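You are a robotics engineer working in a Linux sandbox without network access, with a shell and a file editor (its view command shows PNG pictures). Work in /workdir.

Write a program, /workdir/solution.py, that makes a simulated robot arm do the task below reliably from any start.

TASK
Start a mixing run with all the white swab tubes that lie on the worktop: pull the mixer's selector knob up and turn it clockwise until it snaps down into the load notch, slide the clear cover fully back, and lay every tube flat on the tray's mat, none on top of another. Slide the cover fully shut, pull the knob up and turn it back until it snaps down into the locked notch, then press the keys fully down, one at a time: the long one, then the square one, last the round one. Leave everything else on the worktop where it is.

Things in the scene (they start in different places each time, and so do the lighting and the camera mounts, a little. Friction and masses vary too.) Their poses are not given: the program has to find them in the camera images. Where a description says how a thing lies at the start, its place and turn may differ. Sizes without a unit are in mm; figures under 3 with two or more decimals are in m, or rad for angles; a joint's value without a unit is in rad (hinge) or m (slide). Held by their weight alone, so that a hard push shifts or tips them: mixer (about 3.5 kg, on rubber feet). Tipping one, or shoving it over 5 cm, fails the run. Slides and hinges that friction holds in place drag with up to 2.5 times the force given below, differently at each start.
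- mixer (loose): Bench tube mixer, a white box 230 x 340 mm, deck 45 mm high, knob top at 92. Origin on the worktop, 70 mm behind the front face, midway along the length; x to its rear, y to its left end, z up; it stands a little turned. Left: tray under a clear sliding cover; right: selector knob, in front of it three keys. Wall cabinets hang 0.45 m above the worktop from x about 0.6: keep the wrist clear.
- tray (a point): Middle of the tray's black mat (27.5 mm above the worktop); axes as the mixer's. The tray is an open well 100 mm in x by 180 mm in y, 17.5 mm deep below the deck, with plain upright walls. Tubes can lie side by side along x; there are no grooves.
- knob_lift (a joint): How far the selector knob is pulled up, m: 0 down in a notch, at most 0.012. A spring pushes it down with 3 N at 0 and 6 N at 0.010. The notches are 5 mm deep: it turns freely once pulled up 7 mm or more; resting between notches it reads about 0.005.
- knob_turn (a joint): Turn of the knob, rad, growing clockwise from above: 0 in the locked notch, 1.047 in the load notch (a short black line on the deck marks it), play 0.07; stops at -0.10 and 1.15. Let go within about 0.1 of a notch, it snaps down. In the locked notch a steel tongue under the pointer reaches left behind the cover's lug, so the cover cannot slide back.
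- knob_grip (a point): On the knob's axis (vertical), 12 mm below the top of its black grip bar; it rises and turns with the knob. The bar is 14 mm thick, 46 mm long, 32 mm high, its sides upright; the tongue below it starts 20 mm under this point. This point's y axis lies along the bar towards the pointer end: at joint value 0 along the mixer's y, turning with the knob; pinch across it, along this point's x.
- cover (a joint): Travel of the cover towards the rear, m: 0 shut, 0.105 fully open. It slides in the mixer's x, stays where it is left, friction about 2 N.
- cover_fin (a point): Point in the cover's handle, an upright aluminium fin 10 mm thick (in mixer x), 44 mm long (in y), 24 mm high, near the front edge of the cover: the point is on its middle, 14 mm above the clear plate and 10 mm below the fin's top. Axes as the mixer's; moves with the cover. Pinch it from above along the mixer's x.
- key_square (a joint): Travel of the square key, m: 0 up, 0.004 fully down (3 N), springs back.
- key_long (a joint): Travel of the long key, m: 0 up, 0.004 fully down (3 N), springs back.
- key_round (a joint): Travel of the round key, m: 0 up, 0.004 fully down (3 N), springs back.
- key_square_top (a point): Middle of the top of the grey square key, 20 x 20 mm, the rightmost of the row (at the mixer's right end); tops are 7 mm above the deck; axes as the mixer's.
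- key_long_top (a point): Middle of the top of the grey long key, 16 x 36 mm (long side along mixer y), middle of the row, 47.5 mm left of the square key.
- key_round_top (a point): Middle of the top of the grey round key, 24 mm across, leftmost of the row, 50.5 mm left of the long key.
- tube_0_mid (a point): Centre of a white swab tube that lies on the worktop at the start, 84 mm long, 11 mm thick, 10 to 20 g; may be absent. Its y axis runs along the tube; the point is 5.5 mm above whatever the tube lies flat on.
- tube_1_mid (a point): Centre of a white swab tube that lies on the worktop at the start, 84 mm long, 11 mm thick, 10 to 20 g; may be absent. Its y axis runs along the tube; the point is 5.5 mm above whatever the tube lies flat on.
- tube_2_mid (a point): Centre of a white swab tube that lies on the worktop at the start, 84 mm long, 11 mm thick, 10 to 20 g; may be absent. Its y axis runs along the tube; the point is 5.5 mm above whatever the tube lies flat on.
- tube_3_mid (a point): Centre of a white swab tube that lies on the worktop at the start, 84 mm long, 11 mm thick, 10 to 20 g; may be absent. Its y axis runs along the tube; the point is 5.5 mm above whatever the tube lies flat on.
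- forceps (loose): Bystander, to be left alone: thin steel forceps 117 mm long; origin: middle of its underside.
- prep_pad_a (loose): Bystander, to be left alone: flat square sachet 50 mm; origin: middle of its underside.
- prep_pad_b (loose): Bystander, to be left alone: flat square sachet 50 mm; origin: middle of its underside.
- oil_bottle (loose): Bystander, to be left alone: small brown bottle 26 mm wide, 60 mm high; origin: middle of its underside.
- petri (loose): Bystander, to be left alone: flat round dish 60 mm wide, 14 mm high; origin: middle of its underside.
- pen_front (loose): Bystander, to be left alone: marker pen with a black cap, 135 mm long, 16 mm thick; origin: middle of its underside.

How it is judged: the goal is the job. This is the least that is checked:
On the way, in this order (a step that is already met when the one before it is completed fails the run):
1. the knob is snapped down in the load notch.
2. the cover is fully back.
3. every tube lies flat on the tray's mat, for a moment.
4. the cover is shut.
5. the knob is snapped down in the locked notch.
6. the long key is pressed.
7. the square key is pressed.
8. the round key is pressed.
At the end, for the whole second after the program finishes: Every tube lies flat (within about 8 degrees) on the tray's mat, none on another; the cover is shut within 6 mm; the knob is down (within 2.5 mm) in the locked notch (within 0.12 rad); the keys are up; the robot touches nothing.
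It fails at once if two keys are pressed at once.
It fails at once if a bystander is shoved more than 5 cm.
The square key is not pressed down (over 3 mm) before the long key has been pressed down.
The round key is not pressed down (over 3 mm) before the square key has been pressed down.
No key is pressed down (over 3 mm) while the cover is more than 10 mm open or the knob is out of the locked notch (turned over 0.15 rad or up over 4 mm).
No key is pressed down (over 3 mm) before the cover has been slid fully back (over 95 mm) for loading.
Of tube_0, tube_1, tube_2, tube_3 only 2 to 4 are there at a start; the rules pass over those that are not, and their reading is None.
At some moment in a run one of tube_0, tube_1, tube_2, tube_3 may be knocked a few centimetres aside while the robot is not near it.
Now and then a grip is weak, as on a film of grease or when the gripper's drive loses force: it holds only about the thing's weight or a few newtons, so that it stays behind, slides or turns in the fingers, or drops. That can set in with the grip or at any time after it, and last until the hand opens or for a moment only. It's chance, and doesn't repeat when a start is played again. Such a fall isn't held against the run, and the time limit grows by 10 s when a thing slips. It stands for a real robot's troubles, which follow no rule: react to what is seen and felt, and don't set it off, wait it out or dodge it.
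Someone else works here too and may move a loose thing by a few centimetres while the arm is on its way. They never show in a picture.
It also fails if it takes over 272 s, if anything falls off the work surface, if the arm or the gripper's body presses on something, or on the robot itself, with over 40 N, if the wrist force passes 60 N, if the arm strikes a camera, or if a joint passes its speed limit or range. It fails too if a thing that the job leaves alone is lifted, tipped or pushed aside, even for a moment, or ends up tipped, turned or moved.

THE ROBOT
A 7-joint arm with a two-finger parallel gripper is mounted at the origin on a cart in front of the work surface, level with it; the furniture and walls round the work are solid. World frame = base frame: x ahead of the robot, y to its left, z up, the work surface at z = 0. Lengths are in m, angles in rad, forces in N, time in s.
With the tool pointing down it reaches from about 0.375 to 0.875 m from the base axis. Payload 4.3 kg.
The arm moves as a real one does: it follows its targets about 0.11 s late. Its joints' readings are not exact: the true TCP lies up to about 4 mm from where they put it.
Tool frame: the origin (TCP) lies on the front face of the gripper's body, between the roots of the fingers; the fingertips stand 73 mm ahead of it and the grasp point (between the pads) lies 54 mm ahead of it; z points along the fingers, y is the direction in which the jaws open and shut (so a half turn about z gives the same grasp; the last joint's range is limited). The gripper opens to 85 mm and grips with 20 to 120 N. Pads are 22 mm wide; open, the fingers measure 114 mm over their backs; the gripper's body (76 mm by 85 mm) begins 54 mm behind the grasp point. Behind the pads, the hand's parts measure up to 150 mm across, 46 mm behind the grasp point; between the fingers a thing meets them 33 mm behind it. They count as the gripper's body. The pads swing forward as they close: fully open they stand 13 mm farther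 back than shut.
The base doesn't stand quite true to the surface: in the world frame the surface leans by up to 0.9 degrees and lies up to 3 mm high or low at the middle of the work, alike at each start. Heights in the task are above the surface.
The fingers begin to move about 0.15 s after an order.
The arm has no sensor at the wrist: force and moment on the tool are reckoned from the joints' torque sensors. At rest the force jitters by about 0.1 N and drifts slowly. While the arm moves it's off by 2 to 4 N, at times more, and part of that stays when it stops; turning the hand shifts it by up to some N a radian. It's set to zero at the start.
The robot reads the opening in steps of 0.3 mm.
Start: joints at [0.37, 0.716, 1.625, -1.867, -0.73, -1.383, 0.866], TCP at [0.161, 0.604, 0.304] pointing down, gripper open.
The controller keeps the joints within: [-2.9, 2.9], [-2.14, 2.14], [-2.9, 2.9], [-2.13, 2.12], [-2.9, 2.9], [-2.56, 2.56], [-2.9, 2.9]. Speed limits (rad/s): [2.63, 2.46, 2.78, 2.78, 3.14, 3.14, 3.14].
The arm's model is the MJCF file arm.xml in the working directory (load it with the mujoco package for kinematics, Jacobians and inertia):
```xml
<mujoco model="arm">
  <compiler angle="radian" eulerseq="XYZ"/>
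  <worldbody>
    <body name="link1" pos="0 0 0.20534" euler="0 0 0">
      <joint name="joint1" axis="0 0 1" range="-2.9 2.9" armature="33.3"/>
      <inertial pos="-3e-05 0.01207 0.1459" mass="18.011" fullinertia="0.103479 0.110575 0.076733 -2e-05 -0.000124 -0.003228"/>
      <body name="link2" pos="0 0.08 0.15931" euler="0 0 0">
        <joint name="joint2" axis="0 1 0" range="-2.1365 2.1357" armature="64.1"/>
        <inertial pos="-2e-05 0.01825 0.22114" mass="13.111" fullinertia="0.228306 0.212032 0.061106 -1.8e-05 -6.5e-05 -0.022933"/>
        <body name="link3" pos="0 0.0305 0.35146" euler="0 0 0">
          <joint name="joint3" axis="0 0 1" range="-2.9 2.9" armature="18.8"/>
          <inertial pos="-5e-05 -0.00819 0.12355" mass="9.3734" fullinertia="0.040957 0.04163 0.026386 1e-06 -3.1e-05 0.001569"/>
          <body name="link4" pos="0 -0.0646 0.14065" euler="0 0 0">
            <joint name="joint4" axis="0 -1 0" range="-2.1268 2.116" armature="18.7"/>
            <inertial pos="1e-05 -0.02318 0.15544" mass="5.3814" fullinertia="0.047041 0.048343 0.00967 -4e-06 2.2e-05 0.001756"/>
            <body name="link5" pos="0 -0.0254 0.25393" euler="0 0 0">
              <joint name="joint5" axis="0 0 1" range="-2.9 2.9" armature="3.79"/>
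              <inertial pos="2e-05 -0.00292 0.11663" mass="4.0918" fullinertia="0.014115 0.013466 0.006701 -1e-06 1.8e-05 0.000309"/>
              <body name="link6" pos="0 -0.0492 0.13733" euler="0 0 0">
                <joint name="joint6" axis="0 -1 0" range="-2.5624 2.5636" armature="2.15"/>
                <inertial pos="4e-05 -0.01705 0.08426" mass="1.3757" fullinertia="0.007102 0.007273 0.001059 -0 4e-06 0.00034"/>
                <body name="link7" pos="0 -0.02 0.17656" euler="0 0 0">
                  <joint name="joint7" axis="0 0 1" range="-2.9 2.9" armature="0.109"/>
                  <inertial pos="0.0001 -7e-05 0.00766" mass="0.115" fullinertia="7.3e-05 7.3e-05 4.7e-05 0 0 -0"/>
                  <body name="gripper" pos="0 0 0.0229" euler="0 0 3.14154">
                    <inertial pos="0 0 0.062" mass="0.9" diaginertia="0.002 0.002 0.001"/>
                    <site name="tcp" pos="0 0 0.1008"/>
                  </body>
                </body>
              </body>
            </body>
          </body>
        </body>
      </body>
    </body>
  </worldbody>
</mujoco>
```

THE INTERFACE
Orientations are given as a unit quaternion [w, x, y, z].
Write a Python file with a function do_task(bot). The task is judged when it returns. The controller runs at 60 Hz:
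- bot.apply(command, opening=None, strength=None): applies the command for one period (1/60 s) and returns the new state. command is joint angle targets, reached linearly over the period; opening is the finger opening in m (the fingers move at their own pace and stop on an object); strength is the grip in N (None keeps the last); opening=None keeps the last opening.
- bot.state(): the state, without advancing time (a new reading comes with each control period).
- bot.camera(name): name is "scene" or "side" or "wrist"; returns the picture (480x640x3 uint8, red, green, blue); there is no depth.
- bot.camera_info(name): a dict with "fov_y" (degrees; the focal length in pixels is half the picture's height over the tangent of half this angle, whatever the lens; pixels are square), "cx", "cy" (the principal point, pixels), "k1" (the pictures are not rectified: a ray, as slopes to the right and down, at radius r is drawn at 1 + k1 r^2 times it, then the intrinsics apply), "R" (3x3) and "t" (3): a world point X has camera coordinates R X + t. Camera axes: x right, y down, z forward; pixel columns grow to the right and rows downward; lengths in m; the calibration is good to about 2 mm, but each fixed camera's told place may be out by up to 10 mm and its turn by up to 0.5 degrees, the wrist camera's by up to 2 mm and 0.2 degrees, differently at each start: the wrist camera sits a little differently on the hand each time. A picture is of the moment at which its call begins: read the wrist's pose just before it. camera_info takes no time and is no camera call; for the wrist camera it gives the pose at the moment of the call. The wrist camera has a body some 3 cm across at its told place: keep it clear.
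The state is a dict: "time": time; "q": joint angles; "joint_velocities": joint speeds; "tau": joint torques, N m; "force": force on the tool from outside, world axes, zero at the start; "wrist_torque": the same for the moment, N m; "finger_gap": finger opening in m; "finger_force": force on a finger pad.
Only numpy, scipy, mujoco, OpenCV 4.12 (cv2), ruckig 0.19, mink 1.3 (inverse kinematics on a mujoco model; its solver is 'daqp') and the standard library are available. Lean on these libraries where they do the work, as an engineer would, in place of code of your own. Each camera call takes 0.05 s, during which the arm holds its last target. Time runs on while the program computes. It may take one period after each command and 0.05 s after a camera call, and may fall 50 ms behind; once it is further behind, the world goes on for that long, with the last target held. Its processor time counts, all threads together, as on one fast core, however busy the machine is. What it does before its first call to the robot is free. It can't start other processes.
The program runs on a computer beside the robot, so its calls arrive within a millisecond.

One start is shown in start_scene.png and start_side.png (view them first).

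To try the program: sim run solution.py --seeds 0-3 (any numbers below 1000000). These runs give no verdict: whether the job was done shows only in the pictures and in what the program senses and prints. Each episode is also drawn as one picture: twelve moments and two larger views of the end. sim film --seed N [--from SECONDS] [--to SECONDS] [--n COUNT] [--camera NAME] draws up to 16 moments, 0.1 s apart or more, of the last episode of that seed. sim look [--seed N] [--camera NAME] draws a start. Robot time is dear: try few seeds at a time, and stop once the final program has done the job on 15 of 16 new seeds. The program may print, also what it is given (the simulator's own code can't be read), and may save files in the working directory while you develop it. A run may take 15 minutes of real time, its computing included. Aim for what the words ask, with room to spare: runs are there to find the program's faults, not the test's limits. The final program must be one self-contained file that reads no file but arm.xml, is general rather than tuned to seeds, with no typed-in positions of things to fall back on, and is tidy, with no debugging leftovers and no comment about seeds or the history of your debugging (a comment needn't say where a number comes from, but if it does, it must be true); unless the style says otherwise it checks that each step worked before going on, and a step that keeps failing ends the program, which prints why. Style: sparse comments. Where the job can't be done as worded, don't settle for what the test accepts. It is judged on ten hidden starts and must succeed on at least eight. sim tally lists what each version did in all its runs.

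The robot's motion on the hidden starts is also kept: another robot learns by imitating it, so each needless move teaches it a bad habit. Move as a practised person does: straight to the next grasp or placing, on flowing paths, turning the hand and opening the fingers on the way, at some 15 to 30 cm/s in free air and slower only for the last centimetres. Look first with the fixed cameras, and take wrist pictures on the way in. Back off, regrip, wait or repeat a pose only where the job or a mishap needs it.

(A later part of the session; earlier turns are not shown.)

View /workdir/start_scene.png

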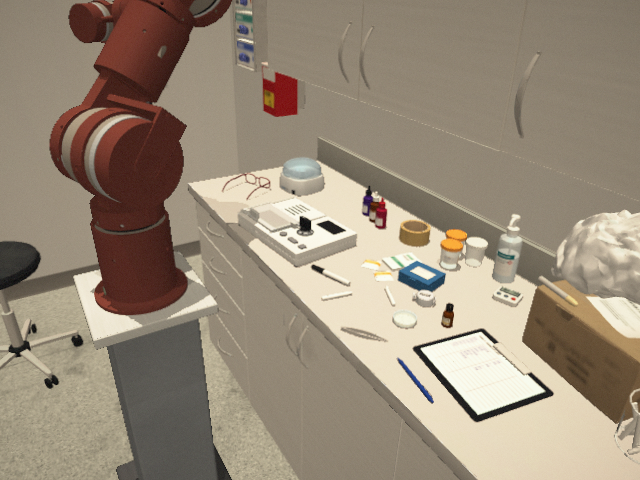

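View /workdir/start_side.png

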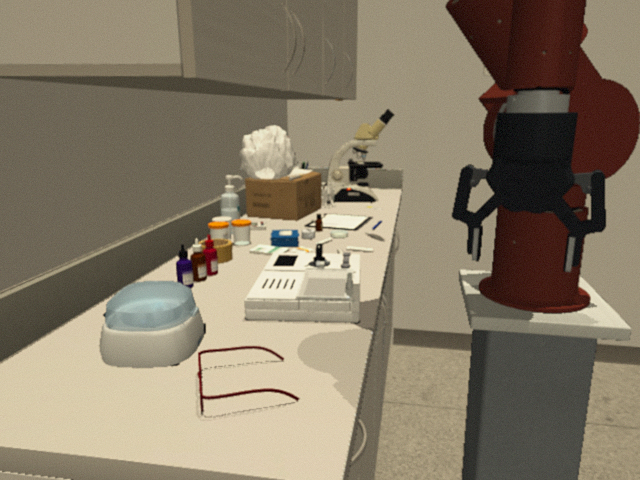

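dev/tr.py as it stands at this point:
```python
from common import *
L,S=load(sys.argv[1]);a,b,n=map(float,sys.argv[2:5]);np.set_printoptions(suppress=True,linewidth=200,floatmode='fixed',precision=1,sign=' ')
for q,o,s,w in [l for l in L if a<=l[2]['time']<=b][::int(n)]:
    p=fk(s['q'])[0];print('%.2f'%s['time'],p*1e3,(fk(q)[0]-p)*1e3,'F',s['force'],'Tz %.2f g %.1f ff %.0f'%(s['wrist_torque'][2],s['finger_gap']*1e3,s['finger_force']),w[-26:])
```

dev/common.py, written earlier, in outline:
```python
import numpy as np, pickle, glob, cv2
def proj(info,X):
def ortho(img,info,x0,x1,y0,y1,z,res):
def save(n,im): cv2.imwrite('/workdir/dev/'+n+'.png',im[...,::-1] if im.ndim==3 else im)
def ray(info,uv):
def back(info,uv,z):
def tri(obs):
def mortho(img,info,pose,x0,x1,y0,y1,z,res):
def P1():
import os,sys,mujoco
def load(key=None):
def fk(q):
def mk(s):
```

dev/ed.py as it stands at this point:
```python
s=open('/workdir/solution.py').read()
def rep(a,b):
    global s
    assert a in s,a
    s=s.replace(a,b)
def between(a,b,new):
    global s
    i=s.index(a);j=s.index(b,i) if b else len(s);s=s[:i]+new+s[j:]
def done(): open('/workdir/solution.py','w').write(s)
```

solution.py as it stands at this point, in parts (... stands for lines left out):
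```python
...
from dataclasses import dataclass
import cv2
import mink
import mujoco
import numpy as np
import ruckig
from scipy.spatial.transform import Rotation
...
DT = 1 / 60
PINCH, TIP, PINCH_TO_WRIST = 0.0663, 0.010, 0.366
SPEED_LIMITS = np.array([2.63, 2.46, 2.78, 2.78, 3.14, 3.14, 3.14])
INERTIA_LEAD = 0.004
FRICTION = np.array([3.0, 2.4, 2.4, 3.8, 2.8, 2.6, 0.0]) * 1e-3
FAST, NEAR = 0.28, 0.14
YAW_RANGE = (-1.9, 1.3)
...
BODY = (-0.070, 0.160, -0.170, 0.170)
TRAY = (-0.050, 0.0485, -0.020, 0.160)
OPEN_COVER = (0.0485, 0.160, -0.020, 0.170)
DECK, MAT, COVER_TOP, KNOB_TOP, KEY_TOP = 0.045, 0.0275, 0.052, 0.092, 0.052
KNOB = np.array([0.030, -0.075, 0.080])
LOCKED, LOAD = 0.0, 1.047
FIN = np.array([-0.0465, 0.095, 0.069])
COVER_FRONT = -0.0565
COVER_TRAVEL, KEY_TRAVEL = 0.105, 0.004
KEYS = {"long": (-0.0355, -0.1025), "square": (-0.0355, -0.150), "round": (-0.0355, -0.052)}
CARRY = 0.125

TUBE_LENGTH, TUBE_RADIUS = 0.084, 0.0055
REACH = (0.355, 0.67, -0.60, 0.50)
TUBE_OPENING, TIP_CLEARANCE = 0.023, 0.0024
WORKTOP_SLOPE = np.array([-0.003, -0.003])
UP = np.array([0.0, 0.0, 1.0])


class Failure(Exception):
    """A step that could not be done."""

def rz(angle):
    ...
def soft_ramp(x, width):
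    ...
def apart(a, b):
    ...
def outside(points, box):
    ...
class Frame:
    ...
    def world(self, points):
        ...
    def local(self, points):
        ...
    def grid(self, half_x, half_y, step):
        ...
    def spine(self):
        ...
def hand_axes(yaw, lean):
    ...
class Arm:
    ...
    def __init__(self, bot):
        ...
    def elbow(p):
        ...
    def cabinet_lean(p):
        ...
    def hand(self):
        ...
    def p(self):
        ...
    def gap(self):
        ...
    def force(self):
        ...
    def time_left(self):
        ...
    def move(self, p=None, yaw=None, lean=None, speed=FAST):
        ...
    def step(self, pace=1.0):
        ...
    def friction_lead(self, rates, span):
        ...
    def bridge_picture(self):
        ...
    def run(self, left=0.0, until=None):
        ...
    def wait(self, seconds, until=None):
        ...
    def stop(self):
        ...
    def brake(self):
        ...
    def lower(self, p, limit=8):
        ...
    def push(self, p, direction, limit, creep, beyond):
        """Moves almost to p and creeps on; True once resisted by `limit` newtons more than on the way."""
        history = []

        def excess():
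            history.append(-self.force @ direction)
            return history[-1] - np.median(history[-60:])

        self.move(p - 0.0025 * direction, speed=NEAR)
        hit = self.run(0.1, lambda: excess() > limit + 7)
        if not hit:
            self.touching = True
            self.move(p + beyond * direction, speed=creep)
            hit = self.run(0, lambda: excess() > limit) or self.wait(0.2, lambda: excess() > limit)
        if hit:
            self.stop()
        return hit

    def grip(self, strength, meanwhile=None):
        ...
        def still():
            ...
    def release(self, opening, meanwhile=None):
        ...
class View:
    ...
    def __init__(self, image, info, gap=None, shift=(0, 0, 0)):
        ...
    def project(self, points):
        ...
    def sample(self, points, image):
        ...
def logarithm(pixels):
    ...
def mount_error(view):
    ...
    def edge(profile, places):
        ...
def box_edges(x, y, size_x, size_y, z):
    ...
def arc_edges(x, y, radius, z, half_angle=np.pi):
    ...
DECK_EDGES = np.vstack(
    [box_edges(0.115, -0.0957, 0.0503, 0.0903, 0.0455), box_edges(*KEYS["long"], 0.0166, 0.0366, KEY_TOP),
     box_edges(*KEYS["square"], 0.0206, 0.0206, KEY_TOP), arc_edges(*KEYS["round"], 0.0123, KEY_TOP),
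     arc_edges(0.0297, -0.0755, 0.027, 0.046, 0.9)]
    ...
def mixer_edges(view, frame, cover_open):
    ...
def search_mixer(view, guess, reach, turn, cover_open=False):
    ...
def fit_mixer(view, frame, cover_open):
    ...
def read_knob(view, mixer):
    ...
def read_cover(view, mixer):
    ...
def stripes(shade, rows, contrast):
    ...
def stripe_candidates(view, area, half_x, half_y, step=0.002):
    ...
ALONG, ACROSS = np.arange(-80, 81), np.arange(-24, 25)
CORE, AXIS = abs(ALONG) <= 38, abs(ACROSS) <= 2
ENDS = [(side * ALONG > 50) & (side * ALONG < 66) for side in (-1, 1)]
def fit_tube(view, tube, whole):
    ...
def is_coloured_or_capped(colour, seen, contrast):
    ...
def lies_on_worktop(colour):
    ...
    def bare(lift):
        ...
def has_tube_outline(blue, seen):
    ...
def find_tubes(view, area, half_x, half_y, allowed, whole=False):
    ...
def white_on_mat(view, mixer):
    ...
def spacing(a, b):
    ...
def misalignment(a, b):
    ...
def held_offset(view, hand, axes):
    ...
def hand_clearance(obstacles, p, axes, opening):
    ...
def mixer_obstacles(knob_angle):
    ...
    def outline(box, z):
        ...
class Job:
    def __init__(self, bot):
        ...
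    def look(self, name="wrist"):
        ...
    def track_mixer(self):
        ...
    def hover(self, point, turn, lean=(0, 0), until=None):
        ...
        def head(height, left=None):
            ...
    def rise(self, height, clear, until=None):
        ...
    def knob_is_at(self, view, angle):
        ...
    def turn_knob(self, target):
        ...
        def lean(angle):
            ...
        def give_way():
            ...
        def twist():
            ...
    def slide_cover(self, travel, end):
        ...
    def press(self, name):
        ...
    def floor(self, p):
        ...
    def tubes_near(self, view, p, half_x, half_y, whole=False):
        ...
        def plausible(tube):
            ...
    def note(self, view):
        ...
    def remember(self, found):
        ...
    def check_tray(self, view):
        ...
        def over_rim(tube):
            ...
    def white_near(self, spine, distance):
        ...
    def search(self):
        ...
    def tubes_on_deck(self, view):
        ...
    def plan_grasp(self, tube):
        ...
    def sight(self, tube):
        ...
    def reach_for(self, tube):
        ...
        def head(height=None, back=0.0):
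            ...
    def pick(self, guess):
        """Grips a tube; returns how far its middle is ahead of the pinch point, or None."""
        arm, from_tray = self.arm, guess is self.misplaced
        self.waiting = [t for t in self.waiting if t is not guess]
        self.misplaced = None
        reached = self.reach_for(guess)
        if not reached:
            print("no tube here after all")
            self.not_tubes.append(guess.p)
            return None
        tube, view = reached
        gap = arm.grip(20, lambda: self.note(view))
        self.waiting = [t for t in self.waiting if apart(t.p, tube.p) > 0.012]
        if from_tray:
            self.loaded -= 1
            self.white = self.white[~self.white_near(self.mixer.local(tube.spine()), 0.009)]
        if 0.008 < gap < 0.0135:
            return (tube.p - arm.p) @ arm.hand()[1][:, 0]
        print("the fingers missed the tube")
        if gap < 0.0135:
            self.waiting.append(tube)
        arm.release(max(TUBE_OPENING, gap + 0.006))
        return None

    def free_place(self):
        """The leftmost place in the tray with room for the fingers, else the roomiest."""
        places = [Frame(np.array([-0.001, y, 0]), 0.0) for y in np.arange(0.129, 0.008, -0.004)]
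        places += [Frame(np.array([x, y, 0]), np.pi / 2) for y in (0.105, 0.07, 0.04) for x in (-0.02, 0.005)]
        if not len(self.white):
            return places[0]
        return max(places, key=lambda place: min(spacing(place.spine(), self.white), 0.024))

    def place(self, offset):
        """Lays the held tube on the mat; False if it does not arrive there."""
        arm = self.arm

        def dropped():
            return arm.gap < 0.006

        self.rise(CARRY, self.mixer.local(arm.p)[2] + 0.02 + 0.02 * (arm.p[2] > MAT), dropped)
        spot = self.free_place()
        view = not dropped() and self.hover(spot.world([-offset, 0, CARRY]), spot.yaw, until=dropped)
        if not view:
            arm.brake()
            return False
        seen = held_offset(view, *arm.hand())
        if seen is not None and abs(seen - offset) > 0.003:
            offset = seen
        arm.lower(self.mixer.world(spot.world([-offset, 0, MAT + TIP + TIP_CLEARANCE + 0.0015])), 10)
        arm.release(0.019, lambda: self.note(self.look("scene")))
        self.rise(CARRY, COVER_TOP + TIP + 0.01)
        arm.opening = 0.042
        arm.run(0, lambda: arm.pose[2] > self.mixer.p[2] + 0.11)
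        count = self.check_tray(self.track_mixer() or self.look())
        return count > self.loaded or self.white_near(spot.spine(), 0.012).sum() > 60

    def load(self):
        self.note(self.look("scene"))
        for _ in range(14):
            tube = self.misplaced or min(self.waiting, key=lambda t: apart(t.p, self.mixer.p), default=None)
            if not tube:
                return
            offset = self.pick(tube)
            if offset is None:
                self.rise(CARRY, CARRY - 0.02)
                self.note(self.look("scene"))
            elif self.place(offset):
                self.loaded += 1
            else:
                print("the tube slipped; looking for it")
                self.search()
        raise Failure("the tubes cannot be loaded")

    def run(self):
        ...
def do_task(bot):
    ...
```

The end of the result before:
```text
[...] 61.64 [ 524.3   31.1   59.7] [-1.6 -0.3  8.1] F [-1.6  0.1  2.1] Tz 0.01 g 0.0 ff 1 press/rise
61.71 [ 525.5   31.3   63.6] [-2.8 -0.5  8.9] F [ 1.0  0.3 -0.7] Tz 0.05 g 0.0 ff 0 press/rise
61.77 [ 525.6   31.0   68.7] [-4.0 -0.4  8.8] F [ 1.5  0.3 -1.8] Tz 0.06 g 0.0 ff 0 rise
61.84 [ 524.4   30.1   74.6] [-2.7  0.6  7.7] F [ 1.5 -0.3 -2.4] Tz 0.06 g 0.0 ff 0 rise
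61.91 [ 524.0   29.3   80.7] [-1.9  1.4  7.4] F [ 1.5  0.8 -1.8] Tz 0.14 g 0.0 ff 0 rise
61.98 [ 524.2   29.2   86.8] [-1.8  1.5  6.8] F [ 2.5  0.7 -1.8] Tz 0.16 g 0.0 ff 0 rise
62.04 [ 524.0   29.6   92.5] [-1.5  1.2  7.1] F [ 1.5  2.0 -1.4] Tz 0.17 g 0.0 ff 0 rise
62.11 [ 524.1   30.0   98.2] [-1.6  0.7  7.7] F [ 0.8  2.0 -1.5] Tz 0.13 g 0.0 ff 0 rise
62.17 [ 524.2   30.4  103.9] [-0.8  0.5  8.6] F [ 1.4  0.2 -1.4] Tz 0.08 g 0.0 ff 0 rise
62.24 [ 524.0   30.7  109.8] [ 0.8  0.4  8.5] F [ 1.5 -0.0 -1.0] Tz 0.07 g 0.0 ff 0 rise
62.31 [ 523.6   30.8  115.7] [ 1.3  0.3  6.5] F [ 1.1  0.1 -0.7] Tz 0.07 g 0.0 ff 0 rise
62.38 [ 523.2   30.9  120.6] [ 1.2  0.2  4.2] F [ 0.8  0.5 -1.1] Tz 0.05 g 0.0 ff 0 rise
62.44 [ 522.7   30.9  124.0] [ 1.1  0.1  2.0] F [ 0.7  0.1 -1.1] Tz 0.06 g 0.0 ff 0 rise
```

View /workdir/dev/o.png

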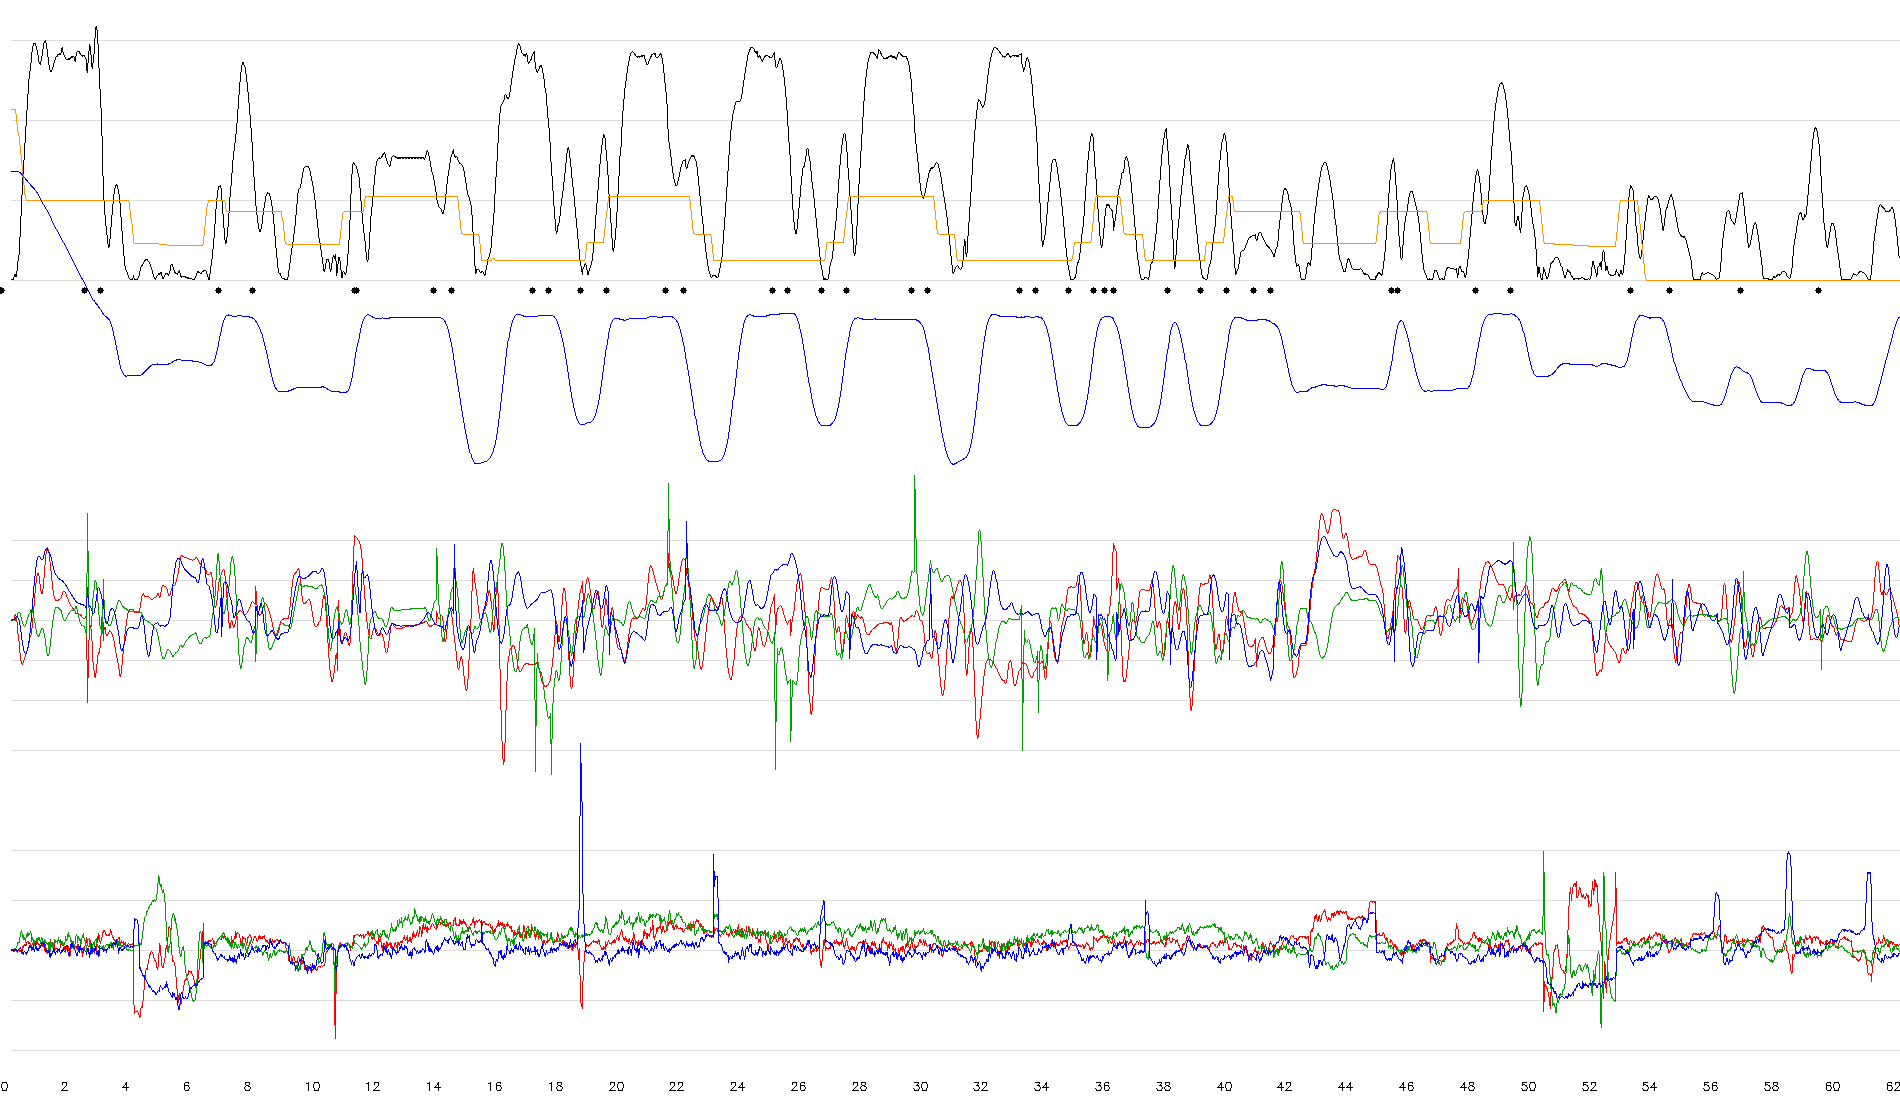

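```bash
cd /workdir/dev && python tr.py 4804404 18.7 19.5 2;python tr.py 4804404 23.0 23.8 2; python tr.py 4804404 26.8 27.3 2; cat > sp.py <<'E'
from common import *
import itertools
for key in sys.argv[1:]:
  L,S=load(key);print(key)
  for k,g in itertools.groupby(L,lambda l:(lambda w:'pick' if 'pick' in w else 'place' if 'place' in w else w.split('/')[0])(l[3])):
    g=list(g);F=np.array([l[2]['force'] for l in g]);i=np.linalg.norm(F,axis=1).argmax();P=[fk(l[2]['q']) for l in g];lo=np.argmin([p[0][2] for p in P[20:]] or [0])+(20 if len(P)>20 else 0)
    print('  %-12s t%5.1f peak'%(k,g[i][2]['time']),F[i].round(0),g[i][3][-22:],'| low z %.1f cmd %.1f'%(P[lo][0][2]*1e3,min(l[2]['pose'][2] for l in g[lo-10:lo+10] or g)*1e3),'lean',P[lo][1][:2,2].round(2),'cab %.0f'%(1e3*min(clearance(l[2]['q']) for l in g[::5])))
E
python sp.py 4804404 4898421
```

```text
18.71 [ 541.0  212.8   79.1] [  2.1   0.9 -11.5] F [ 0.5  3.7  0.4] Tz -0.06 g 9.7 ff 24 load/place/lower
18.74 [ 540.1  212.4   73.8] [  2.3   0.5 -10.4] F [ 0.4  4.1  0.8] Tz -0.08 g 9.7 ff 24 load/place/lower
18.77 [ 539.5  211.9   68.8] [ 2.8  1.0 -9.1] F [ 0.8  3.9  1.8] Tz -0.08 g 9.7 ff 24 load/place/lower
18.81 [ 539.3  211.7   64.3] [ 3.1  1.3 -8.1] F [ 0.3  3.9  1.0] Tz -0.10 g 9.7 ff 24 load/place/lower
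18.84 [ 539.7  212.0   60.1] [ 2.7  1.1 -7.1] F [-0.0  3.9  1.1] Tz -0.12 g 9.7 ff 24 load/place/lower
18.88 [ 540.5  212.7   56.4] [ 2.0  0.5 -6.1] F [ 0.9  3.6  1.4] Tz -0.05 g 9.7 ff 24 load/place/lower
18.91 [ 541.3  213.2   53.2] [ 1.2  0.1 -5.2] F [ 0.8  3.0  1.9] Tz -0.05 g 9.7 ff 24 load/place/lower
18.94 [ 542.0  213.5   50.3] [ 0.6 -0.2 -4.1] F [ 0.9  2.7  1.7] Tz -0.05 g 9.7 ff 24 load/place/lower
18.98 [ 542.6  213.6   47.9] [-0.0 -0.3 -3.1] F [ 1.2  3.2  1.2] Tz -0.05 g 9.7 ff 24 load/place/lower
19.01 [ 543.2  213.7   45.9] [-0.5 -0.3 -2.2] F [ 0.8  2.8  3.4] Tz -0.04 g 9.7 ff 24 load/place/lower
19.04 [ 543.6  213.7   44.4] [-0.9 -0.3 -1.6] F [-1.8  2.4  7.9] Tz -0.05 g 9.7 ff 24 load/place/lower
19.07 [ 544.0  213.7   43.3] [-0.9  0.0 -1.1] F [  0.2   2.8  12.1] Tz -0.06 g 9.7 ff 25 load/place/lower
19.16 [ 544.6  213.7   42.4] [-0.6 -0.1  1.9] F [-11.8   3.1  25.7] Tz 0.04 g 9.7 ff 28 load/place/release/wait
19.19 [ 544.8  213.8   42.7] [-0.8 -0.1  1.6] F [-2.8  3.0  6.7] Tz -0.05 g 9.7 ff 26 load/place/release/wait
19.23 [ 545.2  214.0   43.0] [-1.2 -0.3  1.2] F [-1.3  2.9  3.2] Tz -0.09 g 9.7 ff 26 load/place/release/wait
19.26 [ 545.6  214.3   43.4] [-1.7 -0.6  0.8] F [ 0.4  2.8 -0.3] Tz -0.07 g 13.2 ff 0 load/place/release/wait
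19.29 [ 546.0  214.7   43.8] [-2.0 -1.0  0.7] F [ 1.1  3.0 -0.4] Tz -0.05 g 17.7 ff 0 load/place/rise
19.32 [ 546.1  214.9   44.0] [-2.1 -1.3  1.0] F [ 0.8  3.0 -0.5] Tz -0.06 g 19.0 ff 0 load/place/rise
19.36 [ 546.0  214.9   44.1] [-2.0 -1.3  1.4] F [ 0.8  3.1 -0.6] Tz -0.06 g 19.0 ff 0 load/place/rise
19.39 [ 545.6  214.8   44.3] [-1.7 -1.1  2.1] F [ 0.9  3.1 -0.5] Tz -0.07 g 19.0 ff 0 load/place/rise
19.43 [ 545.3  214.6   44.6] [-1.3 -0.9  3.1] F [ 1.2  3.1 -0.7] Tz -0.05 g 19.0 ff 0 load/place/rise
19.46 [ 544.9  214.3   45.1] [-0.9 -0.7  4.5] F [ 1.2  3.8 -0.9] Tz -0.05 g 19.0 ff 0 load/place/rise
19.49 [ 544.6  214.0   45.8] [-0.7 -0.3  6.1] F [ 1.6  3.7 -0.8] Tz -0.06 g 19.0 ff 0 load/place/rise
23.01 [ 418.0 -277.6   30.8] [ 2.3  0.4 -7.8] F [ 4.9  4.6  1.2] Tz -0.41 g 22.9 ff 0 load/pick/reach_for/lower
23.04 [ 417.8 -277.4   27.5] [ 2.5  0.2 -6.7] F [ 5.0  4.9  2.2] Tz -0.42 g 22.9 ff 0 load/pick/reach_for/lower
23.07 [ 417.8 -277.3   24.5] [ 2.4  0.1 -5.6] F [ 5.1  4.1  2.2] Tz -0.39 g 22.9 ff 0 load/pick/reach_for/lower
23.11 [ 418.1 -277.2   21.9] [ 2.2 -0.0 -4.4] F [ 4.7  4.2  2.4] Tz -0.37 g 22.9 ff 0 load/pick/reach_for/lower
23.14 [ 418.5 -277.0   19.7] [ 1.7 -0.2 -3.4] F [ 3.3  4.1  2.1] Tz -0.30 g 22.9 ff 0 load/pick/reach_for/lower
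23.18 [ 419.0 -276.8   18.0] [ 1.2 -0.5 -2.6] F [ 3.9  3.8  2.0] Tz -0.30 g 22.9 ff 0 load/pick/reach_for/lower
23.21 [ 419.5 -276.5   16.6] [ 0.8 -0.8 -1.9] F [ 3.6  4.0  2.8] Tz -0.32 g 22.9 ff 0 load/pick/reach_for/lower
23.24 [ 420.0 -276.3   15.6] [ 0.3 -1.0 -1.4] F [ 3.5  3.7  3.1] Tz -0.30 g 22.9 ff 0 load/pick/grip
23.27 [ 420.4 -276.1   15.0] [-0.1 -1.2 -1.0] F [ 3.4  3.9  2.9] Tz -0.32 g 22.9 ff 0 load/pick/grip/wait
23.31 [ 420.8 -276.1   14.6] [-0.5 -1.2 -0.7] F [ 2.8  3.9  3.0] Tz -0.28 g 22.9 ff 0 load/pick/grip/wait
23.34 [ 421.1 -276.1   14.4] [-0.8 -1.2 -0.5] F [ 2.7  3.6  2.8] Tz -0.25 g 22.9 ff 0 load/pick/grip/wait
23.38 [ 421.3 -276.1   14.4] [-1.1 -1.2 -0.5] F [ 2.9  3.6  2.9] Tz -0.27 g 22.9 ff 0 load/pick/grip/wait
23.41 [ 421.3 -276.2   14.4] [-1.1 -1.1 -0.5] F [ 2.7  3.6  2.6] Tz -0.27 g 19.3 ff 0 load/pick/grip/wait
23.44 [ 421.3 -276.4   14.4] [-1.0 -1.0 -0.5] F [ 2.9  3.7  2.6] Tz -0.27 g 14.5 ff 0 load/pick/grip/wait
23.48 [ 421.2 -276.5   14.4] [-0.9 -0.8 -0.5] F [  2.7   7.3  19.2] Tz -0.28 g 10.0 ff 23 load/pick/grip/wait
23.51 [ 421.1 -276.7   14.4] [-0.8 -0.6 -0.5] F [  4.4   7.2  15.6] Tz -0.29 g 10.0 ff 24 load/pick/grip/wait
23.54 [ 421.0 -276.9   14.4] [-0.7 -0.5  0.4] F [  4.1   7.0  14.7] Tz -0.30 g 10.0 ff 24 load/place/rise
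23.57 [ 420.9 -277.0   14.4] [-0.5 -0.4  1.6] F [  4.3   6.7  14.6] Tz -0.31 g 10.0 ff 24 load/place/rise
23.61 [ 420.8 -277.1   14.4] [-0.3 -0.4  2.3] F [  4.0   6.8  13.2] Tz -0.30 g 10.0 ff 23 load/place/rise
23.64 [ 420.9 -277.1   14.5] [-0.1 -0.5  3.0] F [ 3.3  4.1  1.4] Tz -0.31 g 10.0 ff 22 load/place/rise
23.68 [ 421.0 -277.3   14.8] [ 0.1 -0.5  3.9] F [ 2.8  3.8  1.4] Tz -0.28 g 10.0 ff 22 load/place/rise
23.71 [ 421.3 -277.5   15.3] [ 0.1 -0.5  5.1] F [ 2.8  3.7  1.1] Tz -0.27 g 10.0 ff 22 load/place/rise
23.74 [ 421.4 -277.6   16.0] [ 0.4 -0.6  6.7] F [ 3.1  3.6  0.8] Tz -0.28 g 10.0 ff 22 load/place/rise
23.77 [ 421.1 -277.5   17.0] [ 0.9 -0.8  8.6] F [ 3.5  3.3 -0.2] Tz -0.27 g 10.0 ff 22 load/place/rise
26.81 [ 543.3  185.8   51.8] [ 1.4 -0.5 -4.7] F [ 0.2  5.3  1.1] Tz -0.14 g 10.0 ff 22 load/place/lower
26.84 [ 544.1  185.9   49.2] [ 0.6 -0.6 -3.7] F [ 0.4  4.8  0.6] Tz -0.13 g 10.0 ff 22 load/place/lower
26.88 [ 544.8  185.9   47.0] [-0.1 -0.5 -2.7] F [-0.1  5.4  0.9] Tz -0.17 g 10.0 ff 22 load/place/lower
26.91 [ 545.4  185.8   45.3] [-0.7 -0.5 -2.0] F [ 0.5  5.7  0.5] Tz -0.16 g 10.0 ff 22 load/place/lower
26.94 [ 546.0  185.8   43.9] [-1.0 -0.3 -1.4] F [ 0.0  5.2  0.3] Tz -0.19 g 10.0 ff 22 load/place/lower
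26.98 [ 546.3  185.7   42.9] [-0.7  0.0 -0.9] F [-2.4  4.8  4.5] Tz -0.17 g 10.0 ff 23 load/place/lower
27.01 [ 546.4  185.7   42.2] [-1.1 -0.2 -0.7] F [-3.5  5.4  7.5] Tz -0.19 g 10.0 ff 23 se/<lambda>/bridge_picture
27.09 [ 546.4  185.6   41.7] [-1.3 -0.1 -0.3] F [ 1.7  6.6  9.8] Tz -0.19 g 10.0 ff 23 load/place/release/wait
27.12 [ 546.4  185.6   41.7] [-1.3 -0.1 -0.3] F [ 1.9  6.8  9.6] Tz -0.19 g 10.0 ff 23 load/place/release/wait
27.16 [ 546.4  185.6   41.7] [-1.3 -0.1 -0.2] F [ 0.3  5.1  1.4] Tz -0.14 g 13.5 ff 0 load/place/release/wait
27.19 [ 546.4  185.6   41.7] [-1.4 -0.2  0.7] F [ 0.4  5.4  1.8] Tz -0.16 g 18.0 ff 0 load/place/rise
27.23 [ 546.4  185.6   41.7] [-1.5 -0.1  1.8] F [ 0.4  5.1  1.7] Tz -0.15 g 19.0 ff 0 load/place/rise
27.26 [ 546.4  185.6   41.8] [-2.6 -0.3  2.1] F [ 0.4  5.0  1.6] Tz -0.13 g 19.0 ff 0 load/place/rise
27.29 [ 546.5  185.7   42.0] [-3.7 -0.5  2.2] F [ 0.3  5.2  1.3] Tz -0.16 g 19.0 ff 0 load/place/rise
4804404
  turn_knob    t  5.2 peak [-1. 15. -8.] turn_knob | low z 79.9 cmd 80.5 lean [0.27 0.14] cab 37
  slide_cover  t 11.0 peak [-18.  -9.   0.] slide_cover/release | low z 67.0 cmd 68.2 lean [0.29 0.  ] cab 56
  load         t 11.7 peak [ 3.  1. -1.] load/bridge_picture | low z 100.9 cmd 113.5 lean [0.32 0.  ] cab 75
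  pick         t 14.2 peak [ 5.  7. -0.] load/pick/reach_for | low z 12.4 cmd 13.3 lean [0. 0.] cab 32
  place        t 19.1 peak [-10.   2.  41.] load/place/release | low z 23.3 cmd 16.4 lean [0.01 0.  ] cab 31
  pick         t 23.5 peak [ 3.  7. 19.] load/pick/grip/wait | low z 14.4 cmd 13.9 lean [ 0. -0.] cab 23
  place        t 23.6 peak [ 4.  7. 15.] load/place/rise | low z 23.2 cmd 17.0 lean [-0.  0.] cab 19
  pick         t 29.1 peak [ 2.  6. -0.] load/pick/reach_for | low z 12.1 cmd 14.2 lean [0.04 0.  ] cab 28
  place        t 35.3 peak [1. 5. 5.] oad/place/release/wait | low z 23.6 cmd 17.3 lean [0.09 0.  ] cab 26
  pick         t 37.7 peak [-0.  3. 10.] load/pick/grip/wait | low z 40.5 cmd 40.1 lean [ 0.09 -0.  ] cab 36
  place        t 37.7 peak [ 2. -2.  8.] load/place/rise | low z 41.7 cmd 41.5 lean [0.09 0.  ] cab 38
  slide_cover  t 45.1 peak [10.  3.  8.] slide_cover/push/wait | low z 67.4 cmd 69.1 lean [0.29 0.  ] cab 42
  turn_knob    t 50.8 peak [-12.  20.  -3.] turn_knob/grip/wait | low z 79.6 cmd 80.0 lean [ 0.27 -0.18] cab 35
  press        t 58.9 peak [-2.  7. 19.] press/rise | low z 57.1 cmd 56.9 lean [ 0.06 -0.  ] cab 26
  rise         t 62.0 peak [ 3.  1. -2.] rise | low z 95.4 cmd 87.4 lean [0.1 0. ] cab 38
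4898421
  turn_knob    t  4.9 peak [-2. 14. -8.] turn_knob | low z 79.0 cmd 80.0 lean [0.09 0.05] cab 36
  slide_cover  t 10.6 peak [-12.  -7.   6.] slide_cover/release | low z 68.7 cmd 69.4 lean [ 0.03 -0.  ] cab 39
  load         t 11.3 peak [ 2.  0. -2.] load/bridge_picture | low z 101.6 cmd 114.4 lean [0.06 0.  ] cab 47
  pick         t 14.5 peak [-2.  0. 16.] load/pick/grip/wait | low z 14.9 cmd 13.7 lean [ 0. -0.] cab 30
  place        t 18.1 peak [-11.   0.  28.] oad/place/release/wait | low z 22.6 cmd 16.8 lean [-0.  0.] cab 27
  pick         t 22.6 peak [-4.  7. 16.] load/pick/grip/wait | low z 15.4 cmd 14.0 lean [ 0. -0.] cab 27
  place        t 26.4 peak [-10.   0.  23.] oad/place/release/wait | low z 22.2 cmd 17.1 lean [-0.  0.] cab 23
  pick         t 30.9 peak [-4.  9. 17.] load/pick/grip/wait | low z 14.9 cmd 14.5 lean [-0. -0.] cab 24
  place        t 31.0 peak [-4.  9. 12.] load/place/rise | low z 23.5 cmd 17.6 lean [-0.  0.] cab 27
  pick         t 39.6 peak [-5.  3. 18.] load/pick/grip/wait | low z 14.7 cmd 14.7 lean [-0.  0.] cab 22
  place        t 39.7 peak [-5.  2. 13.] load/place/rise | low z 23.3 cmd 17.8 lean [-0.  0.] cab 18
  slide_cover  t 48.9 peak [17.  4.  7.] ide_cover/release/wait | low z 68.5 cmd 69.4 lean [ 0.03 -0.  ] cab 39
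  turn_knob    t 51.7 peak [ 10. -14.  24.] turn_knob/grip/wait | low z 78.9 cmd 80.3 lean [ 0.1  -0.07] cab 37
  press        t 61.8 peak [-2. 14. 22.] press/rise | low z 56.7 cmd 56.0 lean [0. 0.] cab 36
  rise         t 62.8 peak [ 3. -0. -2.] rise | low z 92.7 cmd 85.9 lean [-0. -0.] cab 59
```

```bash
cd /workdir/dev && cat > lz.py <<'E'
from common import *
np.set_printoptions(suppress=True,linewidth=220,floatmode='fixed',precision=1,sign=' ')
for key in sys.argv[1:]:
  L,S=load(key)
  for i in range(1,len(L)-20):
    if L[i-1][3].endswith('lower') and not L[i][3].endswith('lower') and 'load' in L[i][3]:
        g=L[i+4][2]['pose'][:3];r=range(i-12,i+16,2)
        print(key,'%.1f'%L[i][2]['time'],L[i-1][3][5:10],'goal %.1f'%(g[2]*1e3),'z',np.array([fk(L[k][2]['q'])[0][2]-g[2] for k in r])*1e3,'xy',(fk(L[i+10][2]['q'])[0]-g)[:2]*1e3,'Fmax %.0f'%max(L[k][2]['force'][2] for k in range(i-12,i+16)))
E
python lz.py 4804404 4898421 o4702155
```

```text
4804404 15.6 pick/ goal 13.3 z [13.7 10.4  7.3  4.6  2.3  0.5 -0.6 -0.9 -0.9 -0.9 -0.8 -0.6 -0.3 -0.0] xy [ 0.1 -0.2] Fmax 6
4804404 19.1 place goal 44.3 z [10.5  7.4  4.8  2.6  0.8 -0.5 -1.4 -1.8 -1.4 -1.0 -0.7 -0.4 -0.2 -0.0] xy [ 2.1  1.2] Fmax 41
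4804404 23.2 pick/ goal 13.9 z [ 13.5  10.5   7.9   5.8   4.0   2.7   1.7   1.0   0.7   0.5   0.5   0.5   0.5   0.5] xy [ 1.1  1.1] Fmax 19
4804404 27.0 place goal 41.5 z [ 11.7   9.0   6.6   4.6   3.1   1.9   1.0   0.3   0.3   0.2   0.2   0.2   0.2   0.4] xy [ 1.5  0.2] Fmax 10
4804404 31.3 pick/ goal 14.2 z [14.1 10.9  8.0  5.4  3.1  1.3 -0.2 -1.2 -1.9 -2.1 -1.9 -1.6 -1.2 -0.7] xy [ 1.3  0.9] Fmax 1
4804404 35.1 place goal 41.5 z [ 12.2   9.2   6.7   4.6   3.0   1.8   1.0   0.3   0.3   0.3   0.3   0.3   0.3   0.6] xy [ 1.6  0.5] Fmax 5
4804404 37.4 pick/ goal 40.1 z [ 13.3   9.9   7.1   4.8   3.1   1.9   1.1   0.7   0.5   0.5   0.4   0.4   0.4   0.4] xy [ 1.5 -1.1] Fmax 10
4804404 39.5 place goal 41.5 z [ 11.2   8.5   6.3   4.4   3.0   1.8   1.0   0.3   0.3   0.3   0.3   0.3   0.3   0.6] xy [ 1.8  0.3] Fmax 1
4898421 14.3 pick/ goal 13.7 z [ 13.0  10.0   7.6   5.7   4.3   3.3   2.6   2.1   1.7   1.5   1.4   1.3   1.3   1.2] xy [ 1.2 -0.8] Fmax 16
4898421 18.0 place goal 41.8 z [ 12.4   9.5   6.9   4.8   3.2   1.9   1.1   0.4   0.4   0.4   0.4   0.3   0.3   0.3] xy [ 0.0  0.3] Fmax 28
4898421 22.4 pick/ goal 14.0 z [ 11.7   8.6   6.2   4.3   3.0   2.2   1.7   1.5   1.4   1.4   1.4   1.4   1.4   1.4] xy [ 0.4 -0.7] Fmax 16
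4898421 26.3 place goal 41.8 z [ 12.6   9.6   7.0   4.8   3.2   1.9   1.0   0.3   0.3   0.3   0.3   0.3   0.3   0.3] xy [ 0.2 -0.0] Fmax 23
4898421 30.7 pick/ goal 14.5 z [ 13.4  10.4   7.7   5.5   3.7   2.3   1.4   0.8   0.5   0.4   0.4   0.4   0.4   0.4] xy [-0.4 -0.8] Fmax 17
4898421 34.7 place goal 41.8 z [ 12.6   9.6   7.0   4.8   3.2   1.9   1.1   0.3   0.3   0.3   0.3   0.3   0.3   0.3] xy [ 0.3 -0.2] Fmax 2
4898421 39.4 pick/ goal 14.7 z [ 14.2  11.1   8.3   5.9   3.9   2.4   1.3   0.6   0.2   0.1   0.1   0.1   0.1   0.1] xy [-0.5 -0.4] Fmax 18
4898421 43.7 place goal 41.8 z [ 12.6   9.6   7.1   5.0   3.3   2.1   1.2   0.4   0.3   0.3   0.3   0.3   0.3   0.3] xy [ 0.3 -0.1] Fmax 1
o4702155 14.7 pick/ goal 13.4 z [ 14.1  10.8   7.9   5.5   3.5   2.1   1.2   0.5   0.2   0.1   0.1   0.1   0.1   0.1] xy [-0.1 -0.1] Fmax 15
o4702155 18.1 place goal 41.6 z [ 13.8  10.7   7.9   5.6   3.8   2.4   1.4   0.3   0.2   0.2   0.2   0.2   0.2   0.3] xy [ 0.1  0.2] Fmax 1
o4702155 22.1 pick/ goal 13.7 z [ 13.8  10.8   8.1   5.8   4.0   2.6   1.6   0.9   0.6   0.4   0.4   0.4   0.4   0.4] xy [-0.9 -0.7] Fmax 18
o4702155 25.3 pick/ goal 13.7 z [ 14.7  11.5   8.6   6.2   4.2   2.6   1.5   0.7   0.3   0.1   0.1   0.1   0.1   0.1] xy [-0.5 -0.2] Fmax 16
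o4702155 28.8 place goal 41.6 z [ 13.7  10.6   7.9   5.6   3.8   2.4   1.4   0.3   0.2   0.2   0.2   0.2   0.2   0.3] xy [ 0.2  0.2] Fmax 1
o4702155 34.1 pick/ goal 13.6 z [11.8  8.4  5.3  2.6  0.6 -0.5 -1.0 -1.2 -1.3 -1.4 -1.2 -1.0 -0.7 -0.4] xy [-1.2  1.2] Fmax 5
o4702155 37.8 place goal 41.6 z [ 13.8  10.6   7.9   5.6   3.7   2.3   1.3   0.3   0.2   0.2   0.2   0.2   0.2   0.3] xy [ 0.0  0.6] Fmax 2
o4702155 42.7 pick/ goal 14.2 z [ 13.1  10.3   8.0   5.9   4.3   3.1   2.1   1.5   1.2   1.0   1.0   1.0   1.0   1.0] xy [ 0.4 -0.6] Fmax 16
o4702155 46.7 place goal 41.6 z [ 13.8  10.7   8.0   5.7   3.9   2.5   1.5   0.4   0.3   0.3   0.3   0.3   0.3   0.4] xy [ 0.2 -0.0] Fmax 1
```

```bash
cd /workdir/dev && python - <<'E'
from ed import *
rep("np.array([-0.003, -0.003])","np.array([-0.003, -0.002])")
rep('''"""Grips a tube; returns how far its middle is ahead of the pinch point, or None."""''','''"""Grips a tube; returns the two ends of its underside in the hand's frame, or None."""''')
rep("            return (tube.p - arm.p) @ arm.hand()[1][:, 0]\n","""            p, axes = arm.hand()
            return (np.c_[tube.spine()[[0, -1], :2], [self.floor(tube.p)] * 2] - p) @ axes
""")
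rep("def place(self, offset):","def place(self, ends):")
rep("        spot = self.free_place()\n","        spot, offset = self.free_place(), ends[:, 0].mean()\n")
rep("""        arm.lower(self.mixer.world(spot.world([-offset, 0, MAT + TIP + TIP_CLEARANCE + 0.0015])), 10)
""","""        p = self.mixer.world(spot.world([-offset, 0, MAT + TIP]))
        hanging = ends @ hand_axes(arm.goal[3], (-arm.cabinet_lean(p), 0)).T
        arm.lower(p + max(0.002 - hanging[:, 2].min() - TIP, TIP_CLEARANCE) * UP, 10)
""")
rep("""            offset = self.pick(tube)
            if offset is None:""","""            ends = self.pick(tube)
            if ends is None:""")
rep("elif self.place(offset):","elif self.place(ends):")
rep("""        self.move(p - 0.0025 * direction, speed=NEAR)
        hit = self.run(0.1,""","""        self.move(p - 0.0035 * direction, speed=NEAR)
        hit = self.run(0.3,""")
done()
E
./go 2,3,5,6
```

```text
seed 2: ran (66.52 s, 0.23 s of it while the program computed)
  peaks (forces smoothed over 0.04 s; joint_speed as a share of its limit): {'wrist_N': 21.14, 'joint_speed': 0.53}; upsets: ['tube_0 was moved 19 mm at 14.3 s', 'tube_3 knocked at 53.3 s']
  printed:
    log 4757494
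    6.9 turn_knob ([0.4607, 0.159, 0.0006], [[0.46, -0.28], [0.54, -0.09], [0.49, -0.38], [0.47, -0.15]])
    11.0 slide_cover ([0.459, 0.1602, 0.0004], [[0.46, -0.28], [0.54, -0.09], [0.49, -0.38], [0.47, -0.15]])
    19.2 check_tray (1, [], 231, [[0.48, -0.29], [0.49, -0.38], [0.47, -0.15]])
    27.0 check_tray (2, [], 345, [[0.48, -0.29], [0.49, -0.38]])
    31.6 the tube slipped; looking for it
    38.5 check_tray (3, [], 555, [[0.49, -0.38]])
    47.2 check_tray (4, [], 741, [])
    52.1 slide_cover ([0.4591, 0.159, 0.0006], [])
    57.2 turn_knob ([0.4612, 0.1593, 0.0004], [])
    mixer [ 0.461  0.159 -0.   ] 0.08
seed 3: ran (53.95 s, 0.2 s of it while the program computed)
  peaks (forces smoothed over 0.04 s; joint_speed as a share of its limit): {'wrist_N': 20.34, 'joint_speed': 0.48}; upsets: ['tube_0 was moved 25 mm at 12.6 s', 'tube_3 knocked at 40.6 s']
  printed:
    log 4687590
    7.1 turn_knob ([0.4713, 0.1191, 0.0002], [[0.49, -0.26], [0.5, -0.34], [0.44, -0.11]])
    11.3 slide_cover ([0.4698, 0.1199, 0.0001], [[0.49, -0.26], [0.5, -0.34], [0.44, -0.11]])
    18.4 check_tray (1, [], 219, [[0.48, -0.24], [0.5, -0.34]])
    26.2 check_tray (2, [], 403, [[0.5, -0.34]])
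    34.6 check_tray (3, [], 605, [])
    39.5 slide_cover ([0.4695, 0.1191, -0.0], [])
    44.6 turn_knob ([0.4711, 0.119, -0.0], [])
    mixer [ 0.471  0.119 -0.   ] 0.18
seed 5: ran (46.86 s, 0.21 s of it while the program computed)
  peaks (forces smoothed over 0.04 s; joint_speed as a share of its limit): {'wrist_N': 35.66, 'joint_speed': 0.51}
  printed:
    log 4819787
    6.9 turn_knob ([0.455, 0.1729, 0.0003], [[0.57, -0.32], [0.45, -0.15]])
    11.1 slide_cover ([0.4529, 0.1738, 0.0003], [[0.57, -0.32], [0.45, -0.15]])
    18.7 check_tray (1, [], 214, [[0.57, -0.32]])
    27.5 check_tray (2, [], 348, [])
    32.4 slide_cover ([0.4527, 0.1729, 0.0004], [])
    37.5 turn_knob ([0.4543, 0.1732, 0.0001], [])
    mixer [0.454 0.172 0.   ] 0.11
seed 6: ran (47.1 s, 0.22 s of it while the program computed)
  peaks (forces smoothed over 0.04 s; joint_speed as a share of its limit): {'wrist_N': 22.65, 'joint_speed': 0.49}; upsets: ['tube_0 knocked at 19.8 s']
  printed:
    log 4760730
    6.8 turn_knob ([0.4617, 0.1015, 0.0003], [[0.5, -0.43], [0.45, -0.12]])
    11.0 slide_cover ([0.4605, 0.1024, 0.0001], [[0.5, -0.43], [0.45, -0.12]])
    18.7 check_tray (1, [], 210, [[0.5, -0.43]])
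    27.8 check_tray (2, [], 371, [])
    32.6 slide_cover ([0.4603, 0.1018, 0.0002], [])
    37.8 turn_knob ([0.4614, 0.1006, 0.0001], [])
    mixer [0.461 0.1   0.   ] 0.14
seed 2 drawn, picture: /workdir/pics/film_26_2.png
seed 3 drawn, picture: /workdir/pics/film_26_3.png
seed 5 drawn, picture: /workdir/pics/film_26_5.png
seed 6 drawn, picture: /workdir/pics/film_26_6.png
4 run
```

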